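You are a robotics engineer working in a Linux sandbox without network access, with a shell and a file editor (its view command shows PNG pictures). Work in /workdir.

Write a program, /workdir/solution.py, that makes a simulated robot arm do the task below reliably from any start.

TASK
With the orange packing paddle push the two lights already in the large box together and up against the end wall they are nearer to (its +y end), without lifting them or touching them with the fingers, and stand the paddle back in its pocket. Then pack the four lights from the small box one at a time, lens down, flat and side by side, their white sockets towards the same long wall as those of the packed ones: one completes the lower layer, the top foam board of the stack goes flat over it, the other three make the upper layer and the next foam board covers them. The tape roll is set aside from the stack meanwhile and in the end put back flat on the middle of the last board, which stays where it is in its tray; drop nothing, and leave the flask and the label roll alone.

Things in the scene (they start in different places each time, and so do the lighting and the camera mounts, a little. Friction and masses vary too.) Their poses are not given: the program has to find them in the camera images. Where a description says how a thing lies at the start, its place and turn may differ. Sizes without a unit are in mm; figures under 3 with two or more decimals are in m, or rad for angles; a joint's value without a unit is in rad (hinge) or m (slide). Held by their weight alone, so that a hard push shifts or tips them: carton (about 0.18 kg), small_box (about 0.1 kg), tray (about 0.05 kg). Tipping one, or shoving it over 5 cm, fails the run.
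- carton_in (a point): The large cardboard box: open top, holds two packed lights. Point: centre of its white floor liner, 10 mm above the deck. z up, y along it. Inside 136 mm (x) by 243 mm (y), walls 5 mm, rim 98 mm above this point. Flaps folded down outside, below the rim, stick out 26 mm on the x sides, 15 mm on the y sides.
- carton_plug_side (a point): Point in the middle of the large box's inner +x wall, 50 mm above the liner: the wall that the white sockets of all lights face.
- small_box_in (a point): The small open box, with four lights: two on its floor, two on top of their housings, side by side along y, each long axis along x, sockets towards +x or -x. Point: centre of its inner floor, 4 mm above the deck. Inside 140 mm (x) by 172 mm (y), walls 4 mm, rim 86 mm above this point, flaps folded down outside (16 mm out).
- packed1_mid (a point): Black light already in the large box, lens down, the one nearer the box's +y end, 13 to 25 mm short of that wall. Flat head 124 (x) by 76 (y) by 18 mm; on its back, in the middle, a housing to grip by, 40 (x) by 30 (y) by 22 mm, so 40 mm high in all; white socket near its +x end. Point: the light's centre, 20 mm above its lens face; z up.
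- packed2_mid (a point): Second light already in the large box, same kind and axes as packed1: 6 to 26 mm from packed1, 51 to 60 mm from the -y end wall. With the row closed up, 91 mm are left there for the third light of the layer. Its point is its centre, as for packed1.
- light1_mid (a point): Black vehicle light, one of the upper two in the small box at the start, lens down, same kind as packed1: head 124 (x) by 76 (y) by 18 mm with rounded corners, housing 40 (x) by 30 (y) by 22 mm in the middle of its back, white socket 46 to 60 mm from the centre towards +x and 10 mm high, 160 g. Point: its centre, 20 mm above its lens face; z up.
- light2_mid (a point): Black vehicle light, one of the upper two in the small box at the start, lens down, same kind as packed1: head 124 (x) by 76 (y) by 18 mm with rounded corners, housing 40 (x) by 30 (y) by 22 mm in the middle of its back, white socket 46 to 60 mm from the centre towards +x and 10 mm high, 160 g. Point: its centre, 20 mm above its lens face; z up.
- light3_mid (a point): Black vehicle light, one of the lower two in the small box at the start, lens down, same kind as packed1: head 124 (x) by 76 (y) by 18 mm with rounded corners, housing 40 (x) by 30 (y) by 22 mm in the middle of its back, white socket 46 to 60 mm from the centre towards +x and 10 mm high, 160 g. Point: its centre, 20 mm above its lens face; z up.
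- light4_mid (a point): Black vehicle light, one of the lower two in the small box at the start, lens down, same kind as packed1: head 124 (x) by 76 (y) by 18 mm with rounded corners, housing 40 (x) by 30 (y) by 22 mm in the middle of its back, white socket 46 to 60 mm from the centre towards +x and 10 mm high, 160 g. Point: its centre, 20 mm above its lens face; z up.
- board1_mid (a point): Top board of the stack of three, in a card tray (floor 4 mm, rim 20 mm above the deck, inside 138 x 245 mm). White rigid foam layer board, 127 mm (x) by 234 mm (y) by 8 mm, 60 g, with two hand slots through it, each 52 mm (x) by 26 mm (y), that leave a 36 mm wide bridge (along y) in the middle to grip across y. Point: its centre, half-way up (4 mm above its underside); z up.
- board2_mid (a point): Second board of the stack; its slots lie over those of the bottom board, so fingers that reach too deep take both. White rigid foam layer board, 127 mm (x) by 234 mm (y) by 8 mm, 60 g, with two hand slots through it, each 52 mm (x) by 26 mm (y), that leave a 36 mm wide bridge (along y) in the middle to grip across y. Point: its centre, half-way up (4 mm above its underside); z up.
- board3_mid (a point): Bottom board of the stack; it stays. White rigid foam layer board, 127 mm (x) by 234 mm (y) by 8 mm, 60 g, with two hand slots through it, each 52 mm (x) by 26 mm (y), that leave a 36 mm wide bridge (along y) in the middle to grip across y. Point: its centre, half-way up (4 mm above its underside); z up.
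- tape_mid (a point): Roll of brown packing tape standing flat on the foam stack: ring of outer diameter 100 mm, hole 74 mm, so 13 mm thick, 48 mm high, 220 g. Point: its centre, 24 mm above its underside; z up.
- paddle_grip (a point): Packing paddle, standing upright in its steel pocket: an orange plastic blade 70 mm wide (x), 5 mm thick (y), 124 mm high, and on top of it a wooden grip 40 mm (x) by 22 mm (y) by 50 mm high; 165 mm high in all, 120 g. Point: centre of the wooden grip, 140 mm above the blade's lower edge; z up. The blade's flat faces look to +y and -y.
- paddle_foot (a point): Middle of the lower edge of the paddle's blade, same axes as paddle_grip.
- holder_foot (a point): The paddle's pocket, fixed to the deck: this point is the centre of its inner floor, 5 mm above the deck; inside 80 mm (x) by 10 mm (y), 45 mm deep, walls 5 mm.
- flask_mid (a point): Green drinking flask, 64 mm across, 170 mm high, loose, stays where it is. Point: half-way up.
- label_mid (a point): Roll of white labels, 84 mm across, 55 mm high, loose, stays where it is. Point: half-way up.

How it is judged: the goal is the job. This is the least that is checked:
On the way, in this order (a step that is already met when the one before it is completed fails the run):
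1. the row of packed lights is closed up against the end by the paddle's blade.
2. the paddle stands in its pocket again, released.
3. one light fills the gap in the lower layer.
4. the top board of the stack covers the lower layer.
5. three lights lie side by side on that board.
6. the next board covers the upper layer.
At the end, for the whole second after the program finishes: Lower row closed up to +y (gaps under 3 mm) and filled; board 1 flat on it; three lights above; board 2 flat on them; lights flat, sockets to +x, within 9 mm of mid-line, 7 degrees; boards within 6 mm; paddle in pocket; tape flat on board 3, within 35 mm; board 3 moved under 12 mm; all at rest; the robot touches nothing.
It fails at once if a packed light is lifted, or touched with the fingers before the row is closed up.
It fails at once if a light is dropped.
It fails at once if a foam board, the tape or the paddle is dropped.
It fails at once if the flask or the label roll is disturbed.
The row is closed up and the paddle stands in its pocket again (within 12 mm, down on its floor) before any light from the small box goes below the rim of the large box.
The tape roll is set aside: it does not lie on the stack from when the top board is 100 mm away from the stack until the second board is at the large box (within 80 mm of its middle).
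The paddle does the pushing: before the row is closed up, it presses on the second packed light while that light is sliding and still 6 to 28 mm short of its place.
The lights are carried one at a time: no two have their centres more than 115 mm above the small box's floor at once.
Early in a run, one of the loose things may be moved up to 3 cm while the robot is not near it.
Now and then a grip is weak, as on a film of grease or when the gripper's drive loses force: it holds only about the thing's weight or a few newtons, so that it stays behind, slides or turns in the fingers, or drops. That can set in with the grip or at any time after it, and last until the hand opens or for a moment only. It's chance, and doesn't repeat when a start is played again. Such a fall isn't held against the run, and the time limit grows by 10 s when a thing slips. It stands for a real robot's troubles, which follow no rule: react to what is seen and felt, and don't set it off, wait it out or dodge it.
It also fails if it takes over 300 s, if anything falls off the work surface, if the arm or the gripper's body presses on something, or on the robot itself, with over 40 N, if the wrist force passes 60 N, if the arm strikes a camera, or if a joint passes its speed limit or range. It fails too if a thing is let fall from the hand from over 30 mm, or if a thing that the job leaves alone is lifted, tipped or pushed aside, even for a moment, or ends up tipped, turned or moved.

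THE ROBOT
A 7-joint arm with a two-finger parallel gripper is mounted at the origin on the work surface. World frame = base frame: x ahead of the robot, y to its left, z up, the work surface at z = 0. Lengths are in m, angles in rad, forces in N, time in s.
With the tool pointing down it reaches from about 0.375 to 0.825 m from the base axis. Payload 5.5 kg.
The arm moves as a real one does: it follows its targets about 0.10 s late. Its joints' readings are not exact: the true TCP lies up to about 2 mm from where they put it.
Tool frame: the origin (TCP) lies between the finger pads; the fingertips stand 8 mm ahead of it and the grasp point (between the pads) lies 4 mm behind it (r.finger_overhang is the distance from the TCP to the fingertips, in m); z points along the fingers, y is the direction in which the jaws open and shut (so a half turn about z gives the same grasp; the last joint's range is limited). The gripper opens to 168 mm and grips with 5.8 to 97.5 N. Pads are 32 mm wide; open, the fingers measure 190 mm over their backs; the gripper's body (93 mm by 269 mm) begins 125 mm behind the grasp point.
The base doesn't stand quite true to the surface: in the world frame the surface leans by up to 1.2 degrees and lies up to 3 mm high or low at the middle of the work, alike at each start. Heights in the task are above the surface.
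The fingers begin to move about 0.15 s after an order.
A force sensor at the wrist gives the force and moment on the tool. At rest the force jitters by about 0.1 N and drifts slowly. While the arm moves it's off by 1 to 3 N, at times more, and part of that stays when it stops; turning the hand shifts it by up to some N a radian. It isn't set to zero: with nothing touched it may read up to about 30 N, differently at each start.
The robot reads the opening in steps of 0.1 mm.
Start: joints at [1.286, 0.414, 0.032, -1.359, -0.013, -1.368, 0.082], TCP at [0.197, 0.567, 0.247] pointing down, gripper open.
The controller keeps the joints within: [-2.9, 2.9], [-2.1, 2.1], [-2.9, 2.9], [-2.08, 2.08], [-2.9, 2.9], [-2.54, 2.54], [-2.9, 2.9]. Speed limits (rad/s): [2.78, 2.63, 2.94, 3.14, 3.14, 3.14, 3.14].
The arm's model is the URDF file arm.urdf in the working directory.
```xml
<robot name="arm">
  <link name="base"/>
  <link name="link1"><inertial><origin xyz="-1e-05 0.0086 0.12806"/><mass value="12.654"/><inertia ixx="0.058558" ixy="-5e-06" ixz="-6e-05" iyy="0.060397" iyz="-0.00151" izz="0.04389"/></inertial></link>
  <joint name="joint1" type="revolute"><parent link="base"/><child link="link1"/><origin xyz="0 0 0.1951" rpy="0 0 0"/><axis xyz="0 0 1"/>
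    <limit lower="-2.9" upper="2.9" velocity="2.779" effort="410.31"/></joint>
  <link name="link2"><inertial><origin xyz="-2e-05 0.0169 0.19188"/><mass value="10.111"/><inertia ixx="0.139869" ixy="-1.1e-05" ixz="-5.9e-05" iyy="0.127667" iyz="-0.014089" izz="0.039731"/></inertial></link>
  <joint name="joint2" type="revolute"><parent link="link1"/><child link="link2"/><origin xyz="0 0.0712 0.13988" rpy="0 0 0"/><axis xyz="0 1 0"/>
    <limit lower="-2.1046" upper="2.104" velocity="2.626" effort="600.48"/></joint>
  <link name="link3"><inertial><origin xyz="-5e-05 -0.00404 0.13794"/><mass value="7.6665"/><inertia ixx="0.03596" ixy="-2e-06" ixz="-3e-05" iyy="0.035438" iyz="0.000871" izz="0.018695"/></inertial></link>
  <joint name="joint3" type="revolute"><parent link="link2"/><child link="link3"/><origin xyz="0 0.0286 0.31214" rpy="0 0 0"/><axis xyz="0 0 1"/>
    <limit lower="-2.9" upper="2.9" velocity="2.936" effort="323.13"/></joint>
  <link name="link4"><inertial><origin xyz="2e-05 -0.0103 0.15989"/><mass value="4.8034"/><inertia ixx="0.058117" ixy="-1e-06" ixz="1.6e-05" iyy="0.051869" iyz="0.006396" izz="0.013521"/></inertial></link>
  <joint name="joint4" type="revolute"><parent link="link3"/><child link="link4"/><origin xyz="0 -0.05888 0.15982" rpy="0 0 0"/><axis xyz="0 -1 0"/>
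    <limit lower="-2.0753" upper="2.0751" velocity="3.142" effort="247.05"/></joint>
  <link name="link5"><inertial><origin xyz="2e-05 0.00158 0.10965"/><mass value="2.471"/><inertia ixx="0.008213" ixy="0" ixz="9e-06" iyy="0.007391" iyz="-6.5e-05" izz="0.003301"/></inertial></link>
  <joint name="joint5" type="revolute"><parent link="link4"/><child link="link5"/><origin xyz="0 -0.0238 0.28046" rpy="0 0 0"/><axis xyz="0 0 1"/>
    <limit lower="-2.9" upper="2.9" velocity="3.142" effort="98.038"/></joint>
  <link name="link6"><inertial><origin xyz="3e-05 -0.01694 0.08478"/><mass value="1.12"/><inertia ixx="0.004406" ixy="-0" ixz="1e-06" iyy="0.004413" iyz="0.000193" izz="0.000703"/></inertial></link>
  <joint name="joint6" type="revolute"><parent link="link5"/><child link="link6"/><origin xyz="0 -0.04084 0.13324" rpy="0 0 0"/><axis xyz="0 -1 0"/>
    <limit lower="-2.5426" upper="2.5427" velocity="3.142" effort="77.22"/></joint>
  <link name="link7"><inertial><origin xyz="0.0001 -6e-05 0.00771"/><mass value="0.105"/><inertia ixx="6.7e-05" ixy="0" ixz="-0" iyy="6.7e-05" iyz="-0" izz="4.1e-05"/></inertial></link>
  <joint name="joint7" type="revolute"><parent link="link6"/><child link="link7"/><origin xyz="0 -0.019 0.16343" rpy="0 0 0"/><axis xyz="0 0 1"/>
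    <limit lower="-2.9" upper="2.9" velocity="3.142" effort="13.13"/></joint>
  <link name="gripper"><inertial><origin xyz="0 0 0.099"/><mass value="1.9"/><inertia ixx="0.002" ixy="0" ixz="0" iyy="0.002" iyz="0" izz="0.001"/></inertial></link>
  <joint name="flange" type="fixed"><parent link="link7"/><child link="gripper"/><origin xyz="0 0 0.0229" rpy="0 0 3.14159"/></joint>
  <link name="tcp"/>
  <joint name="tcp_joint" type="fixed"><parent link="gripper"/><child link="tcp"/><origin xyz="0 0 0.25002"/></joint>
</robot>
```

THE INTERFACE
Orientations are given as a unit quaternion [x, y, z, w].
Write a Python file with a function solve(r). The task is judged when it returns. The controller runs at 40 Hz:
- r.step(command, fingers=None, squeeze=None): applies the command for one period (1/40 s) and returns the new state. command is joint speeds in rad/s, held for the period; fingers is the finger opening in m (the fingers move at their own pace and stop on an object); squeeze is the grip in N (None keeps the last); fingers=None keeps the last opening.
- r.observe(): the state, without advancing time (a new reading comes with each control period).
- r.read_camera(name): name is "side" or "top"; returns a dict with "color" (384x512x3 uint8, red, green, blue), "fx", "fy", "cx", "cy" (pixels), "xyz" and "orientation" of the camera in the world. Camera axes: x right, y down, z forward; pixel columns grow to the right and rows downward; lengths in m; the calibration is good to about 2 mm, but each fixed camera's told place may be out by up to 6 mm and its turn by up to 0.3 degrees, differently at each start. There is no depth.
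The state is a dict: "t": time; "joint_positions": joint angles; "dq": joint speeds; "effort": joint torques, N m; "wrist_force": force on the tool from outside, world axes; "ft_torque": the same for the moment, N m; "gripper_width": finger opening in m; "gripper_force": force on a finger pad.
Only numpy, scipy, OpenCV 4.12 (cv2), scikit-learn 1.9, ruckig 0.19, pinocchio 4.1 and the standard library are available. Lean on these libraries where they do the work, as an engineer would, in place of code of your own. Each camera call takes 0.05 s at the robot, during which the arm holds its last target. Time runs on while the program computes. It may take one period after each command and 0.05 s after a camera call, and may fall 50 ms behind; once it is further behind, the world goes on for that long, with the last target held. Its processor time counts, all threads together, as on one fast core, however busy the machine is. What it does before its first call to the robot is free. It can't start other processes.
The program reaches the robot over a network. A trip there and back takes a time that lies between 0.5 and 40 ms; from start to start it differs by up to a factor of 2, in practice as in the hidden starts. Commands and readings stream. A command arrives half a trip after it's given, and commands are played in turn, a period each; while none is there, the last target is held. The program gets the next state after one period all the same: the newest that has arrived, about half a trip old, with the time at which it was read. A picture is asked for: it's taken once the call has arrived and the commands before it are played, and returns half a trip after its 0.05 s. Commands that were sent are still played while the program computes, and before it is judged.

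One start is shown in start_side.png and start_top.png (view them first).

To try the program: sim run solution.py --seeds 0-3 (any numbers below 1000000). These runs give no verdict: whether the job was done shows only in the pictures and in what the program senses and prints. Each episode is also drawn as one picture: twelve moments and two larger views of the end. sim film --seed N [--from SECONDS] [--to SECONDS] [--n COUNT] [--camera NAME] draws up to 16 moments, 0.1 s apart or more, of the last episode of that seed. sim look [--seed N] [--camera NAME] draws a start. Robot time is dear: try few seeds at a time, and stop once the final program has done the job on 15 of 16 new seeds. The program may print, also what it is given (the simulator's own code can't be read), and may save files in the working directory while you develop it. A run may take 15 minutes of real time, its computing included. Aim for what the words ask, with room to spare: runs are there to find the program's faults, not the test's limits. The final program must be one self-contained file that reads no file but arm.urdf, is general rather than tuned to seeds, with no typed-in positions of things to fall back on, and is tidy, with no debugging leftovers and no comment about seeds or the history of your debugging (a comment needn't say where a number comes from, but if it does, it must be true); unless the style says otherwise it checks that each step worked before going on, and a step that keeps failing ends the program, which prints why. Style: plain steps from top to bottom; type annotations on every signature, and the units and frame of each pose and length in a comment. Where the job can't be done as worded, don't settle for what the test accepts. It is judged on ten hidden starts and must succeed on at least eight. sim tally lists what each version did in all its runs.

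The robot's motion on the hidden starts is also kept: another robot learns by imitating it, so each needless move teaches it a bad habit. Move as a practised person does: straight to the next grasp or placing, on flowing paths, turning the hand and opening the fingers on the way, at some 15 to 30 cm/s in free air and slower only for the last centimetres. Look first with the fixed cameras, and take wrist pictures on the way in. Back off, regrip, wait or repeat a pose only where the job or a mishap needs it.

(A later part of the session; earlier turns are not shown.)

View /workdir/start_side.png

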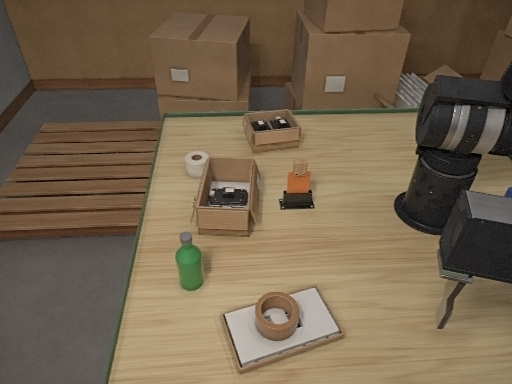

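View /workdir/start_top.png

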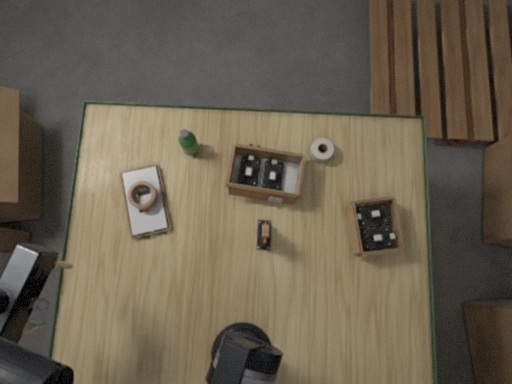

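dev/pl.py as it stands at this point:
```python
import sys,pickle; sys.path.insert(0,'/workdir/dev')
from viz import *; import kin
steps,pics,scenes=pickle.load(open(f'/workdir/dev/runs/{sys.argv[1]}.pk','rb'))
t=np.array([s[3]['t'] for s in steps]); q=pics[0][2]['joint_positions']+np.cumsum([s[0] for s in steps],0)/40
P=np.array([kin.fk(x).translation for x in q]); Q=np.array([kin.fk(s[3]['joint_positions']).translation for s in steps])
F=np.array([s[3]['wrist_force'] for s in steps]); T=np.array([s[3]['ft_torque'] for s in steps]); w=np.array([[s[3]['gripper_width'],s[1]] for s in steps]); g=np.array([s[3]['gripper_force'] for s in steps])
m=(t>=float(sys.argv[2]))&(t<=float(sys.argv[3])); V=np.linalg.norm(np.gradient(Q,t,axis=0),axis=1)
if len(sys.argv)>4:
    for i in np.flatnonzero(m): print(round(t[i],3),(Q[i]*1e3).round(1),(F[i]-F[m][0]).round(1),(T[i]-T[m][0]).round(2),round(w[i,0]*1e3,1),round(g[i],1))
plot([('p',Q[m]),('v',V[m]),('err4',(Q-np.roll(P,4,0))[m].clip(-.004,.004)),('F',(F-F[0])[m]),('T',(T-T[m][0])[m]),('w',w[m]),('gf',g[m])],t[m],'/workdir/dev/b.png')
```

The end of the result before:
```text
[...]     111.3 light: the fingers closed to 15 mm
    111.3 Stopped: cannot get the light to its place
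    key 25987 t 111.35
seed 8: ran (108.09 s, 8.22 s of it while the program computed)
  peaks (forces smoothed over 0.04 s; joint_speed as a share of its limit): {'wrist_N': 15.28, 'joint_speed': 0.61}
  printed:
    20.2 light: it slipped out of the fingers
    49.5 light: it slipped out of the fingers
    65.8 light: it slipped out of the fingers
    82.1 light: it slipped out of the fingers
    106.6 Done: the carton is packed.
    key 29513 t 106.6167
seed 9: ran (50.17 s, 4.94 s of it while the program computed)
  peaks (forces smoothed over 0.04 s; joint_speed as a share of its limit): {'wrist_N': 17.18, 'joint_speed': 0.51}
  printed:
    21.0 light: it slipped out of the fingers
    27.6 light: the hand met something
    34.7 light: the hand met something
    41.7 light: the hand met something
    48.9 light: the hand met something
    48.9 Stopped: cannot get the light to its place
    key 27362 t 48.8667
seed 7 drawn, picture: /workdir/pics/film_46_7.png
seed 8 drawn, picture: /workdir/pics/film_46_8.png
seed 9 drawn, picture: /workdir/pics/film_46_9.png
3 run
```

```bash
cd /workdir; cat > dev/lg.sh <<'E'
grep -v -e pair -e ' hand ' -e calib -e expect /workdir/dev/runs/$1.txt | awk -v a=${2:-0} -v b=${3:-999} '$1>=a && $1<=b' | cut -c1-${4:-250}
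E
sh dev/lg.sh 25987 18 112; echo; sh dev/lg.sh 27362 18 36
```

View /workdir/pics/film_46_7.png

View /workdir/pics/film_46_9.png

```text
 18.91 locate carton {'top': [0.73, 0.9, 0.87], 'side': [0.97, 0.0, 0.67]} 0.86 [641.4 -52.3   0.   -3.7] [('packed light', 0.86, [-2.2, 84.3, 10.0, -0.2]), ('packed light', 0.88, [-0.2, 8.3, 10.0, 0.6])]
 19.15 grip light 29.9 16.0 [ -0.1  -0.8 -26.5  -0. ] [0. 0. 0.]
 20.55 INJECT [ 0.611 -0.25   0.24  -0.654]
 21.15 PRINT light: it slipped out of the fingers
 23.82 locate carton {'top': [1.02], 'side': [0.98]} 0.82 [641.6 -51.5   0.   -3.7] []
 23.82 locate small box {'top': [1.04], 'side': [1.04]} 0.86 [ 535.4 -422.     0.  -263. ] []
 23.82 locate tray {'top': [1.03], 'side': [1.04]} 0.86 [456.1 285.6   0.   72.5] []
 23.82 spots [1.12 1.16 1.14 1.26 0.53 0.52 0.52 0.47 0.36]
 23.82 trial [ 568. -409.   44. -443.] 0.81 -43
 23.82 trial [ 620. -108.   10.    8.] 0.2 -304
 23.82 trial [ 486. -419.   84.   96.] 0.88 -131
 23.82 trial [634.  32.  50.  -6.] 0.88 -64
 23.82 trial [627. -43.  50. 240.] 0.77 -224
 23.82 trial [ 569. -407.   44.  276.] 0.84 -50
 23.82 trial [ 479. -372.   84.  281.] 0.51 -292
 23.82 trial [681.  27.  50. 174.] 0.5 -148
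 23.82 height [0.004, 0.0441] -43 0.009000000000000001 7 [-2, 7, 0, -10, -19, -27, -32, -37, -43, -48, -52, -57, -61, -68, -165, -163, -157, -153, -148, -142, -129, -122, -121, -120, -119]
 23.82 facing 1.2
 23.82 found [ 575.  -418.3    9.  -443.4] 0.8703377842903137 False
 23.82 PRINT light: it does not lie flat
 37.83 grip light 30.0 16.1 [ -0.5  -0.4 -13.   -0. ] [0. 0. 0.]
 45.28 land light True -4.5 [0.3 0.4 0.  0. ] [-1.5  4.5 30.4] False
 50.49 locate carton {'top': [1.02], 'side': [0.98]} 0.78 [641.6 -51.5   0.   -3.7] []
 50.49 locate small box {'top': [1.04], 'side': [0.02]} 0.66 [ 535.5 -422.9    0.  -263.8] []
 50.49 JUMP tray [-8.  -2.2  0.   0. ] 0.81 0.87
 50.49 locate tray {'top': [0.01], 'side': [1.05]} 0.87 [449.6 285.1   0.   71.4] []
 50.49 spots [1.15 1.3  1.29 1.15 0.56 0.45 0.43 0.54 0.53]
 50.49 trial [ 575. -398.   44. -251.] 0.2 -14
 50.49 trial [ 620. -108.   10.    2.] 0.17 -246
 50.49 trial [ 486. -419.   84.   96.] 0.87 -21
 50.49 trial [ 477. -253.    0.  276.] 0.92 345
 50.49 trial [627.  31.  50. 174.] 0.85 -42
 50.49 trial [627. -44.  50. 240.] 0.75 -211
 50.49 trial [ 479. -372.   84.  281.] 0.53 -157
 50.49 trial [ 481. -303.    0.   90.] 0.53 63
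 50.49 height [0.0] 349 0.005 349 [349, 349, 349, 349, 349, 349, 348, 347, 345, 344, 343, 342, 341, 340, 338, 337, 335, 334, 333, 331, 328, 326, 323, 321, 319]
 50.49 facing 0.9
 50.49 found [ 476.4 -253.3    0.   277.2] 0.9275358319282532 True
 51.42 rise 0.003500000000000003
 54.67 locate carton {'top': [0.96, 0.9, 0.91], 'side': [0.98, 0.0, 0.67]} 0.83 [641.6 -50.8   0.   -3.9] [('packed light', 0.88, [-2.6, 83.3, 10.0, 0.4]), ('packed light', 0.88, [-0.4, 7.5, 10.0, 0.2])]
 55.00 grip light 29.9 16.0 [ -0.2  -0.6 -26.3  -0. ] [0. 0. 0.]
 58.80 land light True 0.3 [ 0.5 -0.4  0.  -0. ] [-1.8  0.8  8.8] False
 58.95 locate tray {'top': [0.07, 0.04, 0.03], 'side': [1.04, 0.71, 0.92]} 0.87 [448.6 285.7   0.   71.4] [('board', 0.78, [-0.6, 2.7, 20.0, -0.8]), ('tape', 0.78, [7.4, 9.4, 28.0, -85.8])]
 58.95 hidden flask
 58.95 locate label roll {'top': [1.08], 'side': [1.05]} 0.86 [676.6 237.2   0.    6.8] []
 63.01 facing 2.14
 63.01 locate carton {'top': [1.02, 0.89, 0.92, 0.92], 'side': [0.9, 0.0, 0.69, 0.85]} 0.81 [641.2 -50.7   0.   -4. ] [('packed light', 0.89, [-2.8, 83.3, 10.0, 0.6]), ('packed light', 0.87, [-0.2, 6.9, 10.0, 1.0]), ('light', 0.79, [1.7, -71.0, 10.0,
 63.44 grip tape 100.6 16.0 [ -1.1   0.8 -18.4  -0. ] [0. 0. 0.]
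 65.92 land tape True 0.3 [ 0.4 -0.2  0.   0. ] [-1.5  0.   6.8] False
 66.07 locate tray {'top': [1.03, 0.97], 'side': [0.0, 0.0]} 0.95 [448.  284.2   0.   71.1] [('board', 0.95, [0.2, 2.8, 20.0, -1.1])]
 68.58 locate tape {'top': [0.0], 'side': [0.84]} 0.53 [500.4 419.7   0.   69.5] []
 68.58 facing 2.14
 68.58 locate carton {'top': [1.02, 0.89, 0.92, 0.93], 'side': [0.9, 0.0, 0.69, 0.83]} 0.81 [641.1 -50.7   0.   -4. ] [('packed light', 0.88, [-2.7, 83.3, 10.0, 0.6]), ('packed light', 0.87, [-0.2, 6.8, 10.0, 0.9]), ('light', 0.79, [1.8, -71.1, 10.0,
 69.00 grip board 35.8 16.0 [-0.7  0.4 -2.4 -0. ] [0. 0. 0.]
 73.70 land board True 0.3 [ 0.4 -0.3  0.  -0. ] [-1.3  0.7  8.9] False
 73.85 JUMP light [ 17.5 -25.5   0.  -60. ] -0.11 0.11
 73.85 facing 3.0
 73.85 facing -0.17
 73.85 locate small box {'top': [1.04, 1.02, 0.99], 'side': [0.75, 0.61, 0.11]} 0.67 [ 536.3 -423.4    0.  -263.8] [('light', 0.93, [-5.0, 44.3, 44.0, 0.8]), ('light', -0.11, [-7.1, -47.0, 4.0, 0.9])]
 77.62 locate carton {'top': [0.94, 0.86], 'side': [0.98, 0.7]} 0.88 [640.5 -49.5   0.   -4.1] [('board', 0.81, [2.2, -2.4, 50.0, 0.5])]
 77.97 grip light 29.9 16.0 [  0.3   0.5 -23.    0. ] [0. 0. 0.]
 79.47 INJECT [ 0.557 -0.24   0.176  0.95 ]
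 80.04 PRINT light: it slipped out of the fingers
 82.59 locate carton {'top': [1.02], 'side': [0.98]} 0.89 [640.3 -49.5   0.   -4.1] []
 82.59 locate small box {'top': [1.04], 'side': [1.03]} 0.63 [ 534.2 -423.4    0.  -264.5] []
 82.59 locate tray {'top': [1.03], 'side': [1.01]} 0.96 [446.2 284.3   0.   71. ] []
 82.59 spots [ 1.14 -1.   -1.   -1.   -1.    0.22  0.21 -1.   -1.  ]
 82.59 trial [ 488. -419.   44. -263.] 0.69 -98
 82.59 trial [649.  40.  58. 176.] 0.31 -388
 82.59 trial [ 486. -416.   44.   96.] 0.92 -69
 82.59 trial [ 188. -480.    0.    0.] -1.0 -243
 82.59 trial [ 209. -245.    0.  264.] 0.22 -302
 82.59 trial [ 199. -634.    0.    0.] -1.0 -57
 82.59 trial [ 199. -597.    0.    0.] -1.0 -138
 82.59 trial [ 199. -560.    0.    0.] -1.0 -178
 82.59 height [0.004, 0.0441] -68 0.004 -1 [-1, -7, -16, -26, -36, -47, -53, -61, -68, -77, -84, -91, -134, -140, -243, -248, -251, -249, -248, -239, -229, -216, -207, -198, -184]
 82.59 facing 1.02
 82.59 found [ 492.4 -427.3    4.    93.9] 0.921963095664978 False
 82.59 PRINT light: it does not lie flat
100.04 locate carton {'top': [0.51], 'side': [0.97]} 0.84 [640.8 -48.7   0.   -4.3] []
100.04 locate small box {'top': [1.03], 'side': [0.3]} 0.64 [ 536.9 -423.3    0.  -264.5] []
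100.04 locate tray {'top': [0.9], 'side': [1.01]} 0.95 [448.1 283.8   0.   71.1] []
100.04 spots [ 1.14  0.78  0.38 -1.   -1.   -1.    0.54  0.53 -1.  ]
100.04 trial [ 492. -419.   44. -263.] 0.7 -22
100.04 trial [646.  32.  58.  -4.] -1.0 -196
100.04 trial [ 490. -416.   44.   96.] 0.91 2
100.04 trial [644. -55.  58. 161.] 0.7 -260
100.04 trial [249. 136.   0. 281.] 0.7 -489
100.04 trial [247.  38.   0. 109.] 0.61 -415
100.04 trial [222.  18.   0. 169.] 0.55 -396
100.04 trial [199.  49.   0.   0.] -1.0 -433
100.04 height [0.004, 0.0441] 3 0.019000000000000003 6 [0, 3, 6, 6, 6, 5, 5, 4, 3, 3, 2, 1, -17, -19, -51, -52, -55, -58, -60, -64, -68, -71, -74, -76, -79]
100.04 facing 0.56
100.04 found [ 490.3 -415.    44.1   94.7] 0.9187253713607788 True
103.88 locate carton {'top': [0.92, 0.85], 'side': [0.98, 0.7]} 0.88 [640.3 -49.5   0.   -4.1] [('board', 0.81, [2.2, -2.4, 50.0, 0.4])]
104.12 grip light 15.4 0.0 [ -0.1   0.8 -22.9  -0. ] [0. 0. 0.]
104.12 PRINT light: the fingers closed to 15 mm
107.24 locate carton {'top': [0.55], 'side': [0.97]} 0.84 [640.6 -49.1   0.   -4. ] []
107.24 locate small box {'top': [1.03], 'side': [0.29]} 0.66 [ 537.1 -423.3    0.  -264.5] []
107.24 locate tray {'top': [0.84], 'side': [1.01]} 0.96 [448.9 283.6   0.   71.1] []
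107.24 spots [ 1.15  0.63  0.32 -1.   -1.   -1.    0.5   0.5  -1.  ]
107.24 trial [ 490. -415.   44.   95.] 0.92 1
107.24 trial [646.  32.  58.  -4.] -1.0 -195
107.24 trial [ 490. -416.   44.   96.] 0.91 -3
107.24 trial [648. -54.  58. 270.] 0.57 -400
107.24 trial [237.  45.   0. 120.] -1.0 -426
107.24 trial [245. 140.   0. 276.] 0.67 -486
107.24 trial [208.  32.   0. 150.] -1.0 -406
107.24 trial [199.  57.   0.   0.] -1.0 -439
107.24 height [0.004, 0.0441] 0 0.029000000000000005 2 [-1, 0, 2, 1, 1, 2, 1, 1, 0, 0, -1, -2, -20, -22, -55, -57, -59, -63, -66, -69, -72, -74, -79, -81, -83]
107.24 facing 0.59
107.24 found [ 490.1 -415.    44.1   94.8] 0.9233092069625854 True
111.10 locate carton {'top': [0.92, 0.86], 'side': [0.98, 0.69]} 0.89 [640.4 -49.6   0.   -4.1] [('board', 0.81, [2.3, -2.5, 50.0, 0.5])]
111.35 grip light 15.4 0.0 [ -0.    0.7 -22.9  -0. ] [0. 0. 0.]
111.35 PRINT light: the fingers closed to 15 mm
111.35 PRINT Stopped: cannot get the light to its place

 18.12 locate carton {'top': [1.03, 0.92, 0.94], 'side': [0.38, 0.0, 0.0]} 0.87 [631.6  45.4   0.    3.7] [('packed light', 0.89, [0.0, 84.1, 10.0, 1.0]), ('packed light', 0.92, [1.3, 8.4, 10.0, 0.6])]
 18.54 grip light 29.9 16.0 [ -0.   -0.2 -22.9  -0. ] [0. 0. 0.]
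 20.47 INJECT [ 0.622  0.046  0.176 -0.224]
 21.02 PRINT light: it slipped out of the fingers
 23.62 locate carton {'top': [1.03], 'side': [0.97]} 0.75 [631.8  45.    0.    3.6] []
 23.62 locate small box {'top': [1.03], 'side': [1.02]} 0.86 [520.8 355.7   0.  -79.9] []
 23.62 locate tray {'top': [0.03], 'side': [1.19]} 0.92 [ 435.9 -343.     0.    79. ] []
 23.62 spots [1.2  1.18 1.18 1.24 1.02 0.63 0.58 0.59 0.38]
 23.62 trial [553. 356.  44. -81.] 0.83 -264
 23.62 trial [632. -36.  10.   4.] 0.86 403
 23.62 trial [623.  51.  50.   6.] 0.93 32
 23.62 trial [553. 357.  44. 281.] 0.85 -268
 23.62 trial [633. -33.  10.   0.] 0.91 412
 23.62 trial [475. 343.  84. 101.] 0.87 -429
 23.62 trial [618. 126.  50.   6.] 0.84 -81
 23.62 trial [682. -29.  10. 186.] 0.59 70
 23.62 height [0.01] 417 0.01 417 [417, 383, 341, 285, 242, 205, 175, 146, 119, 89, 59, 22, -7, -42, -58, -74, -128, -195, -207, -215, -223, -239, -253]
 23.62 facing 1.8
 23.62 found [632.1 -34.2  10.    2.1] 0.9225292205810547 True
 30.75 locate carton {'top': [1.03], 'side': [0.96]} 0.75 [631.8  44.6   0.    3.7] []
 30.75 locate small box {'top': [1.03], 'side': [1.02]} 0.87 [520.9 355.8   0.  -79.8] []
 30.75 locate tray {'top': [0.37], 'side': [1.19]} 0.91 [ 435.6 -342.1    0.    78.4] []
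 30.75 spots [1.21 1.18 1.24 1.17 1.04 0.58 0.61 0.59 0.39]
 30.75 trial [632. -34.  10.   2.] 0.92 415
 30.75 trial [632. -36.  10.   4.] 0.85 402
 30.75 trial [623.  51.  50.   6.] 0.93 32
 30.75 trial [553. 357.  44. 276.] 0.86 -264
 30.75 trial [475. 342.  84. 101.] 0.87 -430
 30.75 trial [633. -33.  10.   0.] 0.9 410
 30.75 trial [619. 126.  50.   6.] 0.84 -80
 30.75 trial [682. -29.  10. 186.] 0.59 71
 30.75 height [0.01] 413 0.01 413 [413, 377, 335, 281, 238, 202, 172, 144, 118, 88, 56, 23, -11, -41, -60, -73, -127, -194, -209, -213, -225, -240, -252]
 30.75 facing 1.8
 30.75 found [632.3 -34.7  10.    2.3] 0.9209416508674622 True
```

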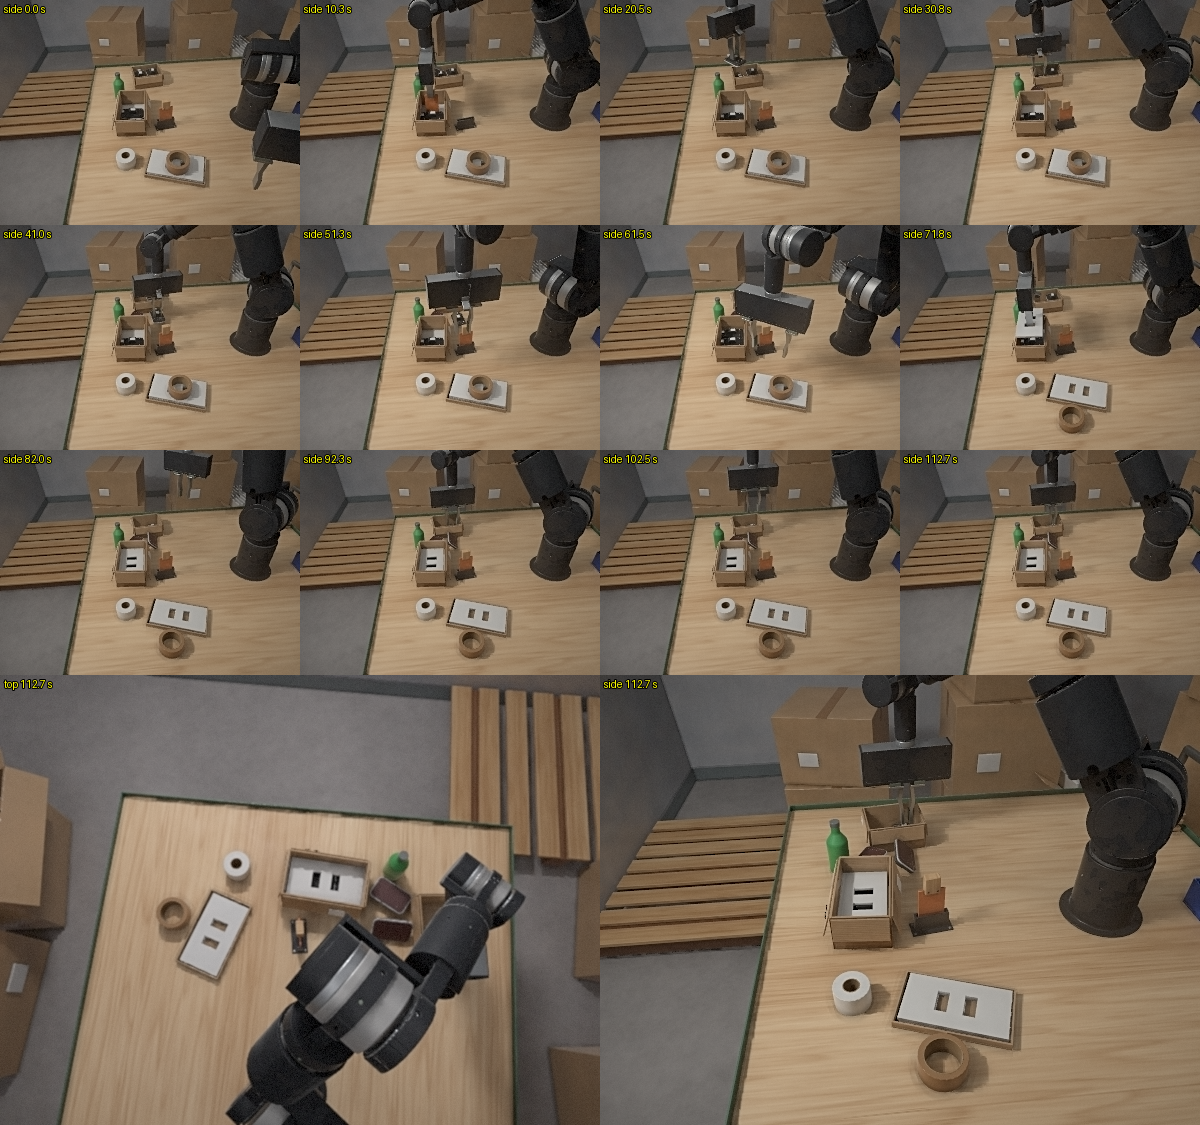

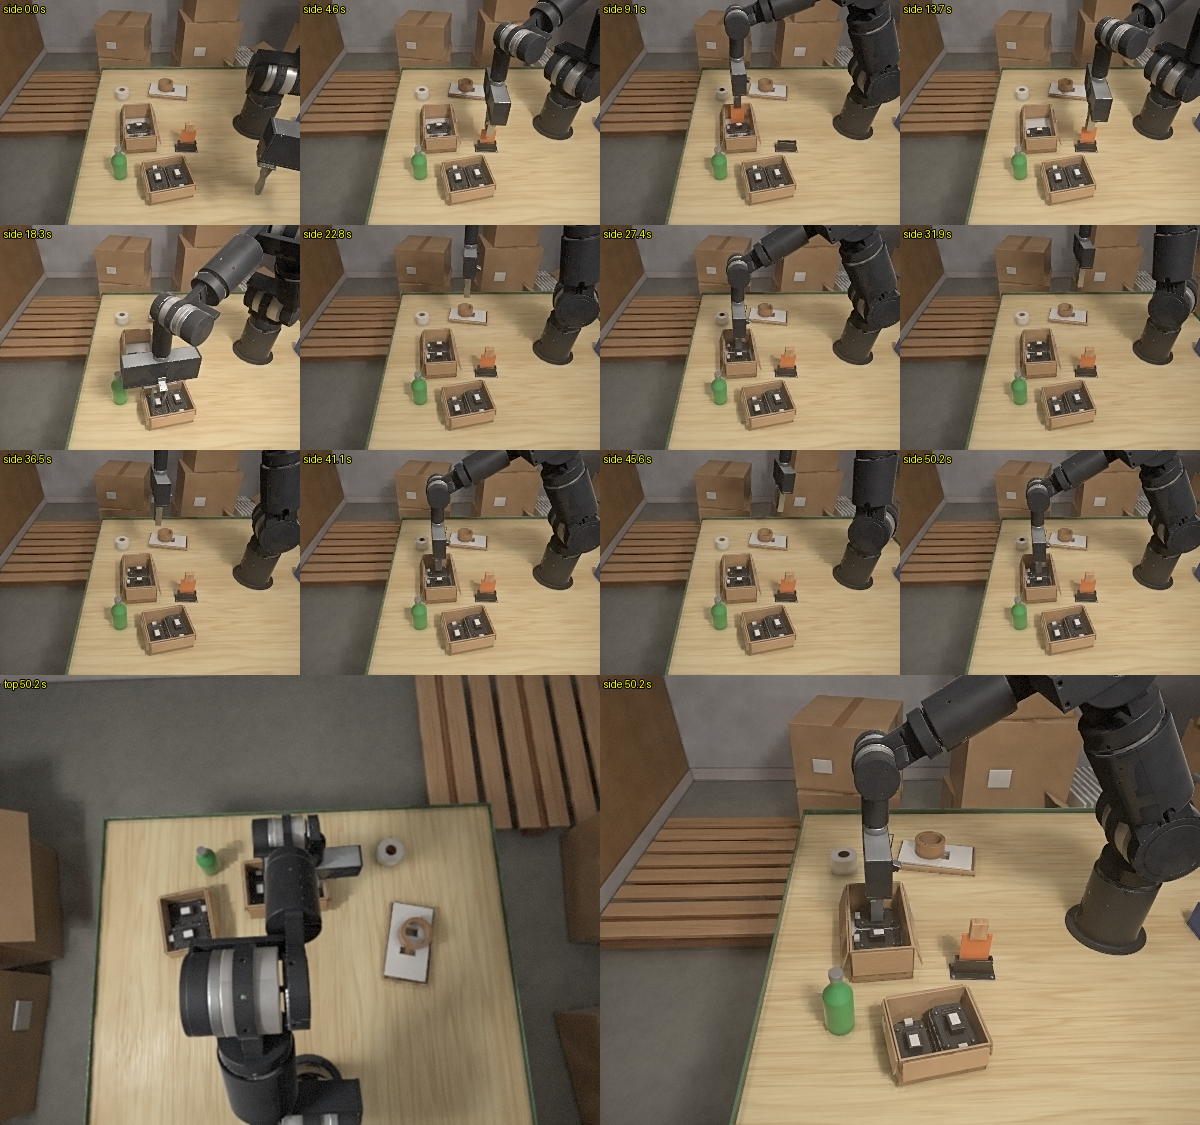

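```bash
cd /workdir; export OMP_NUM_THREADS=1; python3 dev/pl.py 27362 26.6 27.6 p; python3 dev/pl.py 25987 45.2 47.6 p | awk 'NR%3==0'; sh dev/lg.sh 29513 18 112 200 | grep -v -e trial -e spots; python3 - <<'E'
import pickle,cv2,numpy as np
steps,pics,sc=pickle.load(open('/workdir/dev/runs/26430.pk','rb'))
a=[p for p in pics if p[0]=='side']
cv2.imwrite('/workdir/dev/a.png',np.hstack([cv2.resize(a[k][1]['color'][130:384,130:430],None,fx=3,fy=3,interpolation=cv2.INTER_CUBIC)[...,::-1] for k in (-1,8)]))
E
```

View /workdir/dev/a.png

```text
26.6 [636.  -33.1 118.5] [0. 0. 0.] [0. 0. 0.] 48.0 0.0
26.625 [636.  -33.  114.6] [-0.4  0.9  0.4] [ 0. -0.  0.] 48.0 0.0
26.65 [636.  -33.  110.8] [-0.2  0.6  0. ] [-0.01 -0.   -0.01] 48.0 0.0
26.675 [636.  -33.  106.9] [0.3 0.1 0.2] [ 0.01 -0.01  0.  ] 48.0 0.0
26.7 [636.  -33.  102.9] [-0.4 -0.  -0.4] [-0.   -0.01 -0.01] 48.0 0.0
26.725 [636. -33.  99.] [-1.2 -0.1 -0.7] [-0.   -0.01 -0.  ] 48.0 0.0
26.75 [636. -33.  95.] [-1.5  0.9 -1.4] [-0.   -0.   -0.01] 48.0 0.0
26.775 [636. -33.  91.] [-1.3  0.4 -0.5] [-0.   -0.01 -0.01] 48.0 0.0
26.8 [636.  -33.   87.1] [-0.7 -1.4  0.2] [ 0. -0. -0.] 48.0 0.0
26.825 [635.9 -33.   83.1] [-0.4 -0.   0.3] [-0. -0.  0.] 48.0 0.0
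26.85 [635.9 -33.   79.2] [-0.2  1.9 -0.1] [-0.01 -0.02 -0.01] 48.0 0.0
26.875 [635.8 -33.   75.3] [0.3 1.9 0.7] [-0.   -0.02 -0.  ] 48.0 0.0
26.9 [635.6 -32.9  71.5] [0.7 0.9 1.4] [-0.01 -0.03 -0.01] 48.0 0.0
26.925 [635.3 -32.9  67.8] [0.3 0.6 0.9] [ 0.   -0.03 -0.  ] 48.0 0.0
26.95 [635.  -32.9  64.3] [0.7 0.3 0.6] [ 0.   -0.02 -0.  ] 48.0 0.0
26.975 [634.5 -32.9  61.1] [-0.4  1.2  0.6] [ 0.   -0.01  0.  ] 48.0 0.0
27.0 [634.1 -32.9  58.3] [-0.1  0.8  0.1] [ 0.  0. -0.] 48.0 0.0
27.025 [633.6 -32.9  55.8] [-0.6  0.6 -1. ] [-0.    0.01 -0.01] 48.0 0.0
27.05 [633.3 -32.9  53.8] [ 0.2  0.1 -0.6] [-0.    0.02 -0.01] 48.0 0.0
27.075 [633.1 -32.9  52.2] [ 0.6 -0.4 -0.9] [ 0.    0.02 -0.01] 48.0 0.0
27.1 [633.  -32.9  51. ] [ 0.5  0.7 -0.6] [-0.    0.02 -0.01] 48.0 0.0
27.125 [633.  -32.9  50.1] [-0.4  0.3 -0.4] [ 0.01  0.01 -0.  ] 48.0 0.0
27.15 [633.2 -32.9  49.5] [-0.6  0.2 -0.1] [ 0.01  0.   -0.  ] 48.0 0.0
27.175 [633.4 -32.9  49.1] [-0.6  0.3 -0.1] [ 0.   -0.01  0.01] 48.0 0.0
27.2 [633.6 -32.9  48.8] [-0.2  0.6  0.3] [ 0.   -0.02  0.  ] 48.0 0.0
27.225 [633.8 -32.9  48.4] [-0.7  1.   0.8] [-0.   -0.02  0.  ] 48.0 0.0
27.25 [634.  -32.9  48.1] [-0.8  1.   0.9] [ 0.01 -0.02 -0.  ] 48.0 0.1
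27.275 [634.1 -32.9  47.7] [-0.6  0.7  1.7] [ 0.05 -0.    0.  ] 48.0 0.3
27.3 [634.2 -32.9  47.3] [-0.5  1.9  2.9] [0.18 0.01 0.01] 48.0 0.8
27.325 [634.2 -32.9  46.8] [-1.1  3.1  5. ] [0.39 0.02 0.02] 48.0 1.7
27.35 [634.3 -32.8  46.3] [-0.7  4.8  5.8] [0.63 0.02 0.02] 48.0 2.4
27.375 [634.3 -32.8  45.7] [-0.6  5.9  9.1] [0.8  0.05 0.02] 48.0 3.5
27.4 [634.3 -32.8  45.2] [ 0.3  7.  11.2] [ 0.96 -0.02  0.03] 48.0 4.5
27.425 [634.2 -32.7  44.8] [ 1.6  7.8 12. ] [ 1.04 -0.37  0.09] 48.0 4.9
27.45 [634.2 -32.7  44.7] [-0.2  8.3 10.6] [ 1.09 -0.08  0.05] 48.0 4.9
27.475 [634.3 -32.7  44.8] [-1.8  5.8  5.3] [ 0.83  0.39 -0.05] 48.0 2.9
27.5 [634.5 -32.8  45. ] [-1.4  3.7  2.1] [ 0.53  0.23 -0.03] 48.0 1.7
27.525 [634.5 -32.8  45.1] [-0.7  3.5  0.8] [ 0.62  0.14 -0.01] 48.0 1.4
27.55 [634.5 -32.8  45.3] [-0.4  3.  -0.5] [0.59 0.02 0.02] 48.0 1.2
27.575 [634.4 -32.8  45.4] [-0.1  3.1 -0.6] [ 0.54 -0.02  0.02] 48.0 1.0
27.6 [634.3 -32.8  45.6] [ 0.2  2.6 -0.4] [ 0.47 -0.03  0.02] 48.0 0.8
45.258 [ 480.6 -250.3   28.2] [-1.2  2.2 16.4] [ 0.6   0.52 -0.01] 30.0 16.8
45.333 [ 480.6 -250.3   28.2] [-1.7  4.7 28.6] [ 1.21  0.63 -0.02] 30.0 17.8
45.408 [ 480.6 -250.3   28.2] [-1.6  4.8 29. ] [ 1.25  0.63 -0.02] 30.0 17.8
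45.592 [ 480.7 -250.3   28.2] [ 5.1  0.4 17.2] [ 0.14 -0.95  0.01] 42.1 8.1
45.667 [ 480.8 -250.3   28.2] [ 4.8  0.7 17.1] [ 0.15 -0.96  0.01] 42.7 8.1
45.742 [ 480.7 -250.3   28.2] [ 4.9  0.7 17. ] [ 0.13 -0.95  0.01] 42.9 8.0
45.817 [ 479.9 -250.    28.7] [-0.5 -0.   2.1] [0.01 0.02 0.  ] 43.0 0.0
45.892 [ 479.6 -250.    28.9] [ 1.4 -0.8  3.7] [-0.1  -0.18  0.  ] 43.0 0.0
45.967 [ 479.8 -250.3   28.4] [-0.4  0.1  2.2] [-0.01  0.   -0.  ] 43.0 0.0
46.042 [ 480.1 -250.5   28.2] [-1.   3.  12.6] [ 0.87  0.48 -0.09] 43.0 5.2
46.117 [ 480.1 -250.5   28.2] [-0.9  3.  11.8] [ 0.87  0.47 -0.09] 43.0 4.8
46.192 [ 480.1 -250.5   28.2] [-0.9  3.1 12.1] [ 0.86  0.47 -0.09] 43.0 4.8
46.267 [ 480.1 -250.5   28.2] [-1.   3.1 11.6] [ 0.86  0.47 -0.1 ] 43.0 4.8
46.342 [ 480.1 -250.5   28.2] [-0.8  2.8 12.1] [ 0.86  0.47 -0.09] 43.0 4.8
46.417 [ 480.1 -250.5   28.2] [-1.   3.1 12. ] [ 0.86  0.48 -0.09] 43.0 4.8
46.492 [ 479.8 -250.4   28.7] [0.5 0.3 1.8] [ 0.02 -0.01  0.01] 43.0 0.0
46.567 [ 479.6 -250.6   29.1] [ 1.  -0.2  2.7] [-0.05 -0.09  0.  ] 43.0 0.0
46.642 [ 479.4 -250.8   28.6] [0.  0.  1.6] [-0.02  0.01  0.  ] 43.0 0.0
46.717 [ 479.7 -251.1   28.3] [-0.1 -0.4  2. ] [-0.02 -0.02 -0.  ] 43.0 0.0
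46.792 [ 479.8 -251.1   28.2] [-0.8  1.2 10.3] [ 0.27  0.39 -0.03] 43.0 4.1
46.867 [ 479.8 -251.1   28.2] [-0.5  1.  10.3] [ 0.26  0.39 -0.02] 43.0 4.1
46.942 [ 479.8 -251.1   28.2] [-0.9  0.9 10.5] [ 0.27  0.39 -0.03] 43.0 4.1
47.017 [ 479.8 -251.1   28.2] [-0.6  0.9 10.3] [ 0.26  0.39 -0.03] 43.0 4.1
47.092 [ 479.8 -251.1   28.2] [-1.9  1.4  8.3] [ 0.37  0.67 -0.04] 43.0 3.2
47.167 [ 480.1 -251.3   29. ] [-1.2  0.4  1.6] [-0.01  0.04  0.  ] 43.0 0.0
47.242 [ 480.7 -251.4   29.7] [-0.2  0.2  2.9] [-0.01 -0.01  0.01] 43.0 0.0
47.317 [ 480.6 -251.5   29.3] [-0.4  0.1  3.1] [-0.01  0.01  0.  ] 43.0 0.0
47.392 [ 481.1 -251.8   28.9] [-0.7  0.4  3.2] [0.02 0.15 0.  ] 43.0 0.3
47.467 [ 481.2 -251.8   28.8] [-0.7  0.2  2.8] [0.02 0.18 0.01] 43.0 0.3
47.542 [ 481.3 -251.9   28.6] [-0.6  0.2  2.8] [0.01 0.18 0.01] 43.0 0.3
 18.07 grip light 30.0 16.0 [ -0.9  -0.3 -22.9  -0. ] [0. 0. 0.]
 19.60 INJECT [0.587 0.202 0.176 0.695]
 20.18 PRINT light: it slipped out of the fingers
 22.77 locate carton {'top': [1.02], 'side': [0.96]} 0.73 [628.1 124.4   0.    3.9] []
 22.77 locate small box {'top': [1.03], 'side': [1.02]} 0.82 [490.3 402.1   0.  -93.3] []
 22.77 locate tray {'top': [0.0], 'side': [1.18]} 0.8 [ 420.3 -250.9    0.    87.5] []
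 22.77 height [0.01, 0.050100000000000006] 202 0.049999999999999996 202 [-28, 7, 29, 36, 57, 103, 132, 181, 202, 147, 83, 28, -7, -25, -29, -38, -54, -103, -131, -164, -205, -246, -279]
 22.77 facing 2.17
 22.77 found [624.8 150.2  50.1  27.5] 0.9267720580101013 True
 26.68 facing 2.17
 26.68 locate carton {'top': [0.38, 0.0, 0.17], 'side': [0.56, 0.02, 0.43]} 0.75 [627.9 124.6   0.    3.7] [('packed light', nan, [-1.7, 83.6, 10.0, -0.4]), ('light', nan, [-1.6, 26.8, 50.1, 21.5])]
 27.06 grip light 30.0 15.9 [ -0.2   0.9 -22.9  -2.2] [0. 0. 0.]
 30.23 land light True 0.5 [0.3 0.2 0.  0. ] [-2.1  0.5 11.1] False
 30.38 locate tray {'top': [1.04, 0.77, 0.72], 'side': [1.15, 0.69, 1.07]} 0.75 [ 417.7 -247.8    0.    87.1] [('board', 0.66, [-7.3, 3.4, 20.0, -0.0]), ('tape', 0.65, [-4.7, -28.2, 28.0, -93.5])]
 30.38 locate flask {'top': [0.93], 'side': [1.02]} 0.78 [750.2 300.    0.    1.8] []
 30.38 locate label roll {'top': [1.07], 'side': [0.9]} 0.89 [ 719.2 -288.2    0.     6.3] []
 34.06 facing 1.81
 34.06 locate carton {'top': [1.02, 0.91, 0.93, 0.95], 'side': [0.96, 0.05, 0.9, 0.89]} 0.8 [626.2 124.    0.    4.2] [('packed light', 0.88, [-4.0, 83.9, 10.0, -1.3]), ('packed light', 0.87, [-4.5, 7
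 34.41 grip tape 100.2 16.0 [ -0.2   0.5 -18.4  -0. ] [0. 0. 0.]
 36.83 land tape True 0.3 [ 0.3 -0.3  0.   0. ] [-1.9  1.9 12.4] False
 36.98 locate tray {'top': [0.97, 0.96], 'side': [0.15, 0.1]} 0.92 [ 418.  -248.1    0.    86.6] [('board', 0.88, [-7.5, 3.8, 20.0, 0.3])]
 39.56 locate tape {'top': [0.69], 'side': [1.04]} 0.53 [ 468.  -101.1    0.    90.4] []
 39.56 facing 2.41
 39.56 locate carton {'top': [1.02, 0.9, 0.9, 0.95], 'side': [0.97, 0.05, 0.9, 0.9]} 0.82 [626.1 124.5   0.    4.1] [('packed light', 0.9, [-4.0, 83.4, 10.0, -1.1]), ('packed light', 0.88, [-4.5, 6.8,
 39.93 grip board 35.8 16.0 [ 0.2  0.4 -2.3 -0. ] [0. 0. 0.]
 44.11 land board True 0.2 [0.5 0.1 0.  0. ] [-0.7  0.5  6.2] False
 44.26 facing 2.12
 44.26 facing -1.49
 44.26 locate small box {'top': [0.89, 0.93, 1.02], 'side': [1.02, 0.88, 0.62]} 0.82 [489.8 402.1   0.  -93.2] [('light', 0.94, [-2.2, -43.4, 44.0, 1.6]), ('light', 0.66, [2.3, 43.0, 4.0, 1.0])]
 47.80 locate carton {'top': [1.02, 0.89], 'side': [0.86, 0.73]} 0.88 [625.8 122.9   0.    3.9] [('board', 0.85, [1.6, 1.0, 50.0, 0.5])]
 48.25 grip light 29.9 16.0 [  0.4   0.1 -23.   -0. ] [0. 0. 0.]
 48.70 INJECT [ 0.447  0.407  0.114 -1.599]
 49.45 PRINT light: it slipped out of the fingers
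 52.00 locate carton {'top': [0.05], 'side': [0.97]} 0.86 [626.1 123.4   0.    4. ] []
 52.00 locate small box {'top': [1.03], 'side': [1.02]} 0.84 [490.  403.7   0.  -94. ] []
 52.00 JUMP tray [-7.9 -6.5  0.   0. ] 0.9 0.91
 52.00 locate tray {'top': [1.04], 'side': [0.72]} 0.9 [ 411.9 -253.5    0.    86.9] []
 52.00 height [0.004, 0.0441] 320 0.04400000000000001 320 [-17, 27, 48, 74, 101, 141, 191, 250, 320, 296, 231, 159, 95, 48, 6, -27, -70, -118, -180, -248, -316, -381, -438, -482, -522]
 52.00 facing 2.1
 52.00 found [446.5 404.4  44.1 -90.5] 0.9186555743217468 True
 55.67 locate carton {'top': [1.02, 0.9], 'side': [0.85, 0.72]} 0.88 [625.7 122.9   0.    3.9] [('board', 0.85, [1.7, 1.1, 50.0, 0.5])]
 56.02 grip light 29.9 16.0 [  0.4  -0.1 -22.9  -0. ] [0. 0. 0.]
 59.42 land light True 0.5 [0.1 0.7 0.  0.1] [-0.7  0.8  6.6] False
 59.58 JUMP light [-6.8 -9.8  0.   0. ] 0.62 0.72
 59.58 facing 2.09
 59.58 facing -1.2
 59.58 locate small box {'top': [0.56, 0.37, 0.66], 'side': [1.01, 0.72, 0.7]} 0.64 [490.2 402.6   0.  -93.3] [('light', 0.76, [2.8, 42.6, 4.0, 0.3]), ('light', 0.72, [2.5, -44.0, 4.0, 179.1])]
 63.08 facing 1.48
 63.08 locate carton {'top': [1.02, 0.6, 1.03], 'side': [0.54, 0.48, 0.0]} 0.87 [626.  123.1   0.    3.7] [('board', 0.84, [1.6, 0.9, 50.0, 0.4]), ('light', 0.88, [-0.5, 81.3, 58.0, 0.2])]
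 63.57 grip light 29.9 16.0 [  0.4  -0.1 -22.9  -0. ] [0. 0. 0.]
 65.27 INJECT [ 0.593  0.22   0.176 -0.537]
 65.84 PRINT light: it slipped out of the fingers
 68.47 locate carton {'top': [1.02], 'side': [0.97]} 0.61 [625.8 125.4   0.    3.9] []
 68.47 locate small box {'top': [1.04], 'side': [1.02]} 0.84 [490.4 402.2   0.  -93.4] []
 68.47 locate tray {'top': [0.05], 'side': [0.98]} 0.88 [ 413.6 -254.3    0.    86.8] []
 68.47 height [0.01, 0.050100000000000006, 0.058] 1069 0.05499999999999999 1070 [6, -5, 109, 118, 121, 149, 149, 949, 1009, 1070, 1043, 975, 885, 802, 742, 685, 635, 566, 506, 440, 358, 276, 205]
 68.47 facing 2.14
 68.47 found [626.7 102.8  58.    2.5] 0.9318496584892273 True
 72.36 facing 2.6
 72.36 facing 2.14
 72.36 locate carton {'top': [0.17, 0.0, 0.09], 'side': [0.74, 0.55, 0.51]} 0.65 [626.  124.5   0.    4. ] [('light', 0.79, [-0.5, 83.0, 58.0, 1.0]), ('light', 0.61, [-1.1, -24.0, 58.0, 0.0])]
 72.78 grip light 29.9 16.0 [ -0.6  -2.4 -22.9   1.5] [0. 0. 0.]
 75.20 land light True 0.4 [ 0.4 -0.3  0.  -0. ] [-1.2 -0.2  6.9] False
 75.35 facing 2.4
 75.35 locate small box {'top': [0.97, 0.92], 'side': [1.02, 0.72]} 0.84 [490.5 402.1   0.  -93.3] [('light', 0.95, [1.8, -43.8, 4.0, 179.0])]
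 78.88 facing 2.6
 78.88 facing 2.41
 78.88 locate carton {'top': [1.02, 1.02, 1.03], 'side': [0.87, 0.5, 0.91]} 0.86 [626.2 123.9   0.    3.9] [('light', 0.9, [-0.7, 83.4, 58.0, 0.3]), ('light', 0.89, [0.6, 4.8, 58.0, -1.2])]
 79.38 grip light 29.9 16.0 [ -0.4   0.1 -22.9  -0. ] [0. 0. 0.]
 81.60 INJECT [0.608 0.092 0.176 0.249]
 82.12 PRINT light: it slipped out of the fingers
 84.72 locate carton {'top': [1.02], 'side': [0.97]} 0.44 [628.  123.8   0.    3.6] []
 84.72 locate small box {'top': [1.04], 'side': [1.02]} 0.44 [489.6 401.8   0.  -93.3] []
 84.72 locate tray {'top': [0.21], 'side': [0.98]} 0.88 [ 412.5 -254.4    0.    86.9] []
 84.72 height [0.01, 0.058, 0.050100000000000006] 1089 0.05999999999999999 1083 [-3, -3, 166, 185, 199, 205, 206, 1023, 1050, 1079, 1083, 1039, 966, 868, 792, 728, 680, 593, 526, 466, 402, 331, 257]
 84.72 facing 2.06
 84.72 found [630.5  44.1  58.    2.5] 0.896304726600647 True
 88.56 facing 2.6
 88.56 facing 2.41
 88.56 facing 2.06
 88.56 locate carton {'top': [0.18, 0.35, 0.0, 0.05], 'side': [0.84, 0.52, 0.9, 0.44]} 0.66 [626.2 124.5   0.    4. ] [('light', 0.84, [2.3, 82.4, 58.0, 0.4]), ('light', 0.77, [4.5, 2.7, 58.0, -1.0]),
 88.97 grip light 30.0 16.0 [  0.8  -3.3 -22.9   2.3] [0. 0. 0.]
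 91.39 land light True 0.4 [0.4 0.6 0.  0.1] [-2.   0.8 10.3] False
 91.54 locate tray {'top': [1.04, 0.98], 'side': [0.94, 1.0]} 0.94 [ 414.9 -249.8    0.    87.1] [('board', 0.96, [-3.8, 4.1, 12.0, -0.2])]
 94.87 facing 2.6
 94.87 facing 2.41
 94.87 facing 2.63
 94.87 locate carton {'top': [1.02, 1.05, 1.04, 1.03], 'side': [0.97, 0.54, 0.92, 0.85]} 0.78 [625.9 125.3   0.    4. ] [('light', 0.87, [2.7, 82.0, 58.0, -0.1]), ('light', 0.88, [4.8, 2.6, 58.0, -1.6
 95.33 grip board 35.8 16.0 [ 0.1  0.5 -2.4 -0. ] [0. 0. 0.]
 98.95 land board True 0.3 [0.4 0.  0.  0. ] [-1.1  0.5  7.2] False
 99.10 locate tape {'top': [0.68], 'side': [1.05]} 0.71 [470.3 -98.7   0.   90. ] []
102.25 locate carton {'top': [0.88, 0.88], 'side': [0.96, 0.95]} 0.92 [626.3 125.    0.    4. ] [('board', 0.92, [0.7, -0.3, 98.0, 0.0])]
102.25 locate tray {'top': [0.99, 0.95], 'side': [0.15, 0.1]} 0.93 [ 409.8 -250.7    0.    86.9] [('board', 0.93, [-0.1, -1.4, 4.0, -0.2])]
102.66 grip tape 100.2 16.0 [  0.    0.5 -18.4  -0. ] [0. 0. 0.]
105.11 land tape True 0.3 [-0.6 -0.   0.  -0. ] [-1.2  1.1  9.2] False
106.62 locate tray {'top': [0.07, 0.04, 0.0], 'side': [1.11, 0.59, 1.04]} 0.88 [ 412.  -251.7    0.    87.1] [('board', 0.83, [-2.1, -0.4, 4.0, -0.5]), ('tape', 0.75, [-2.3, 0.5, 12.0, -4.4])]
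106.62 PRINT Done: the carton is packed.
```

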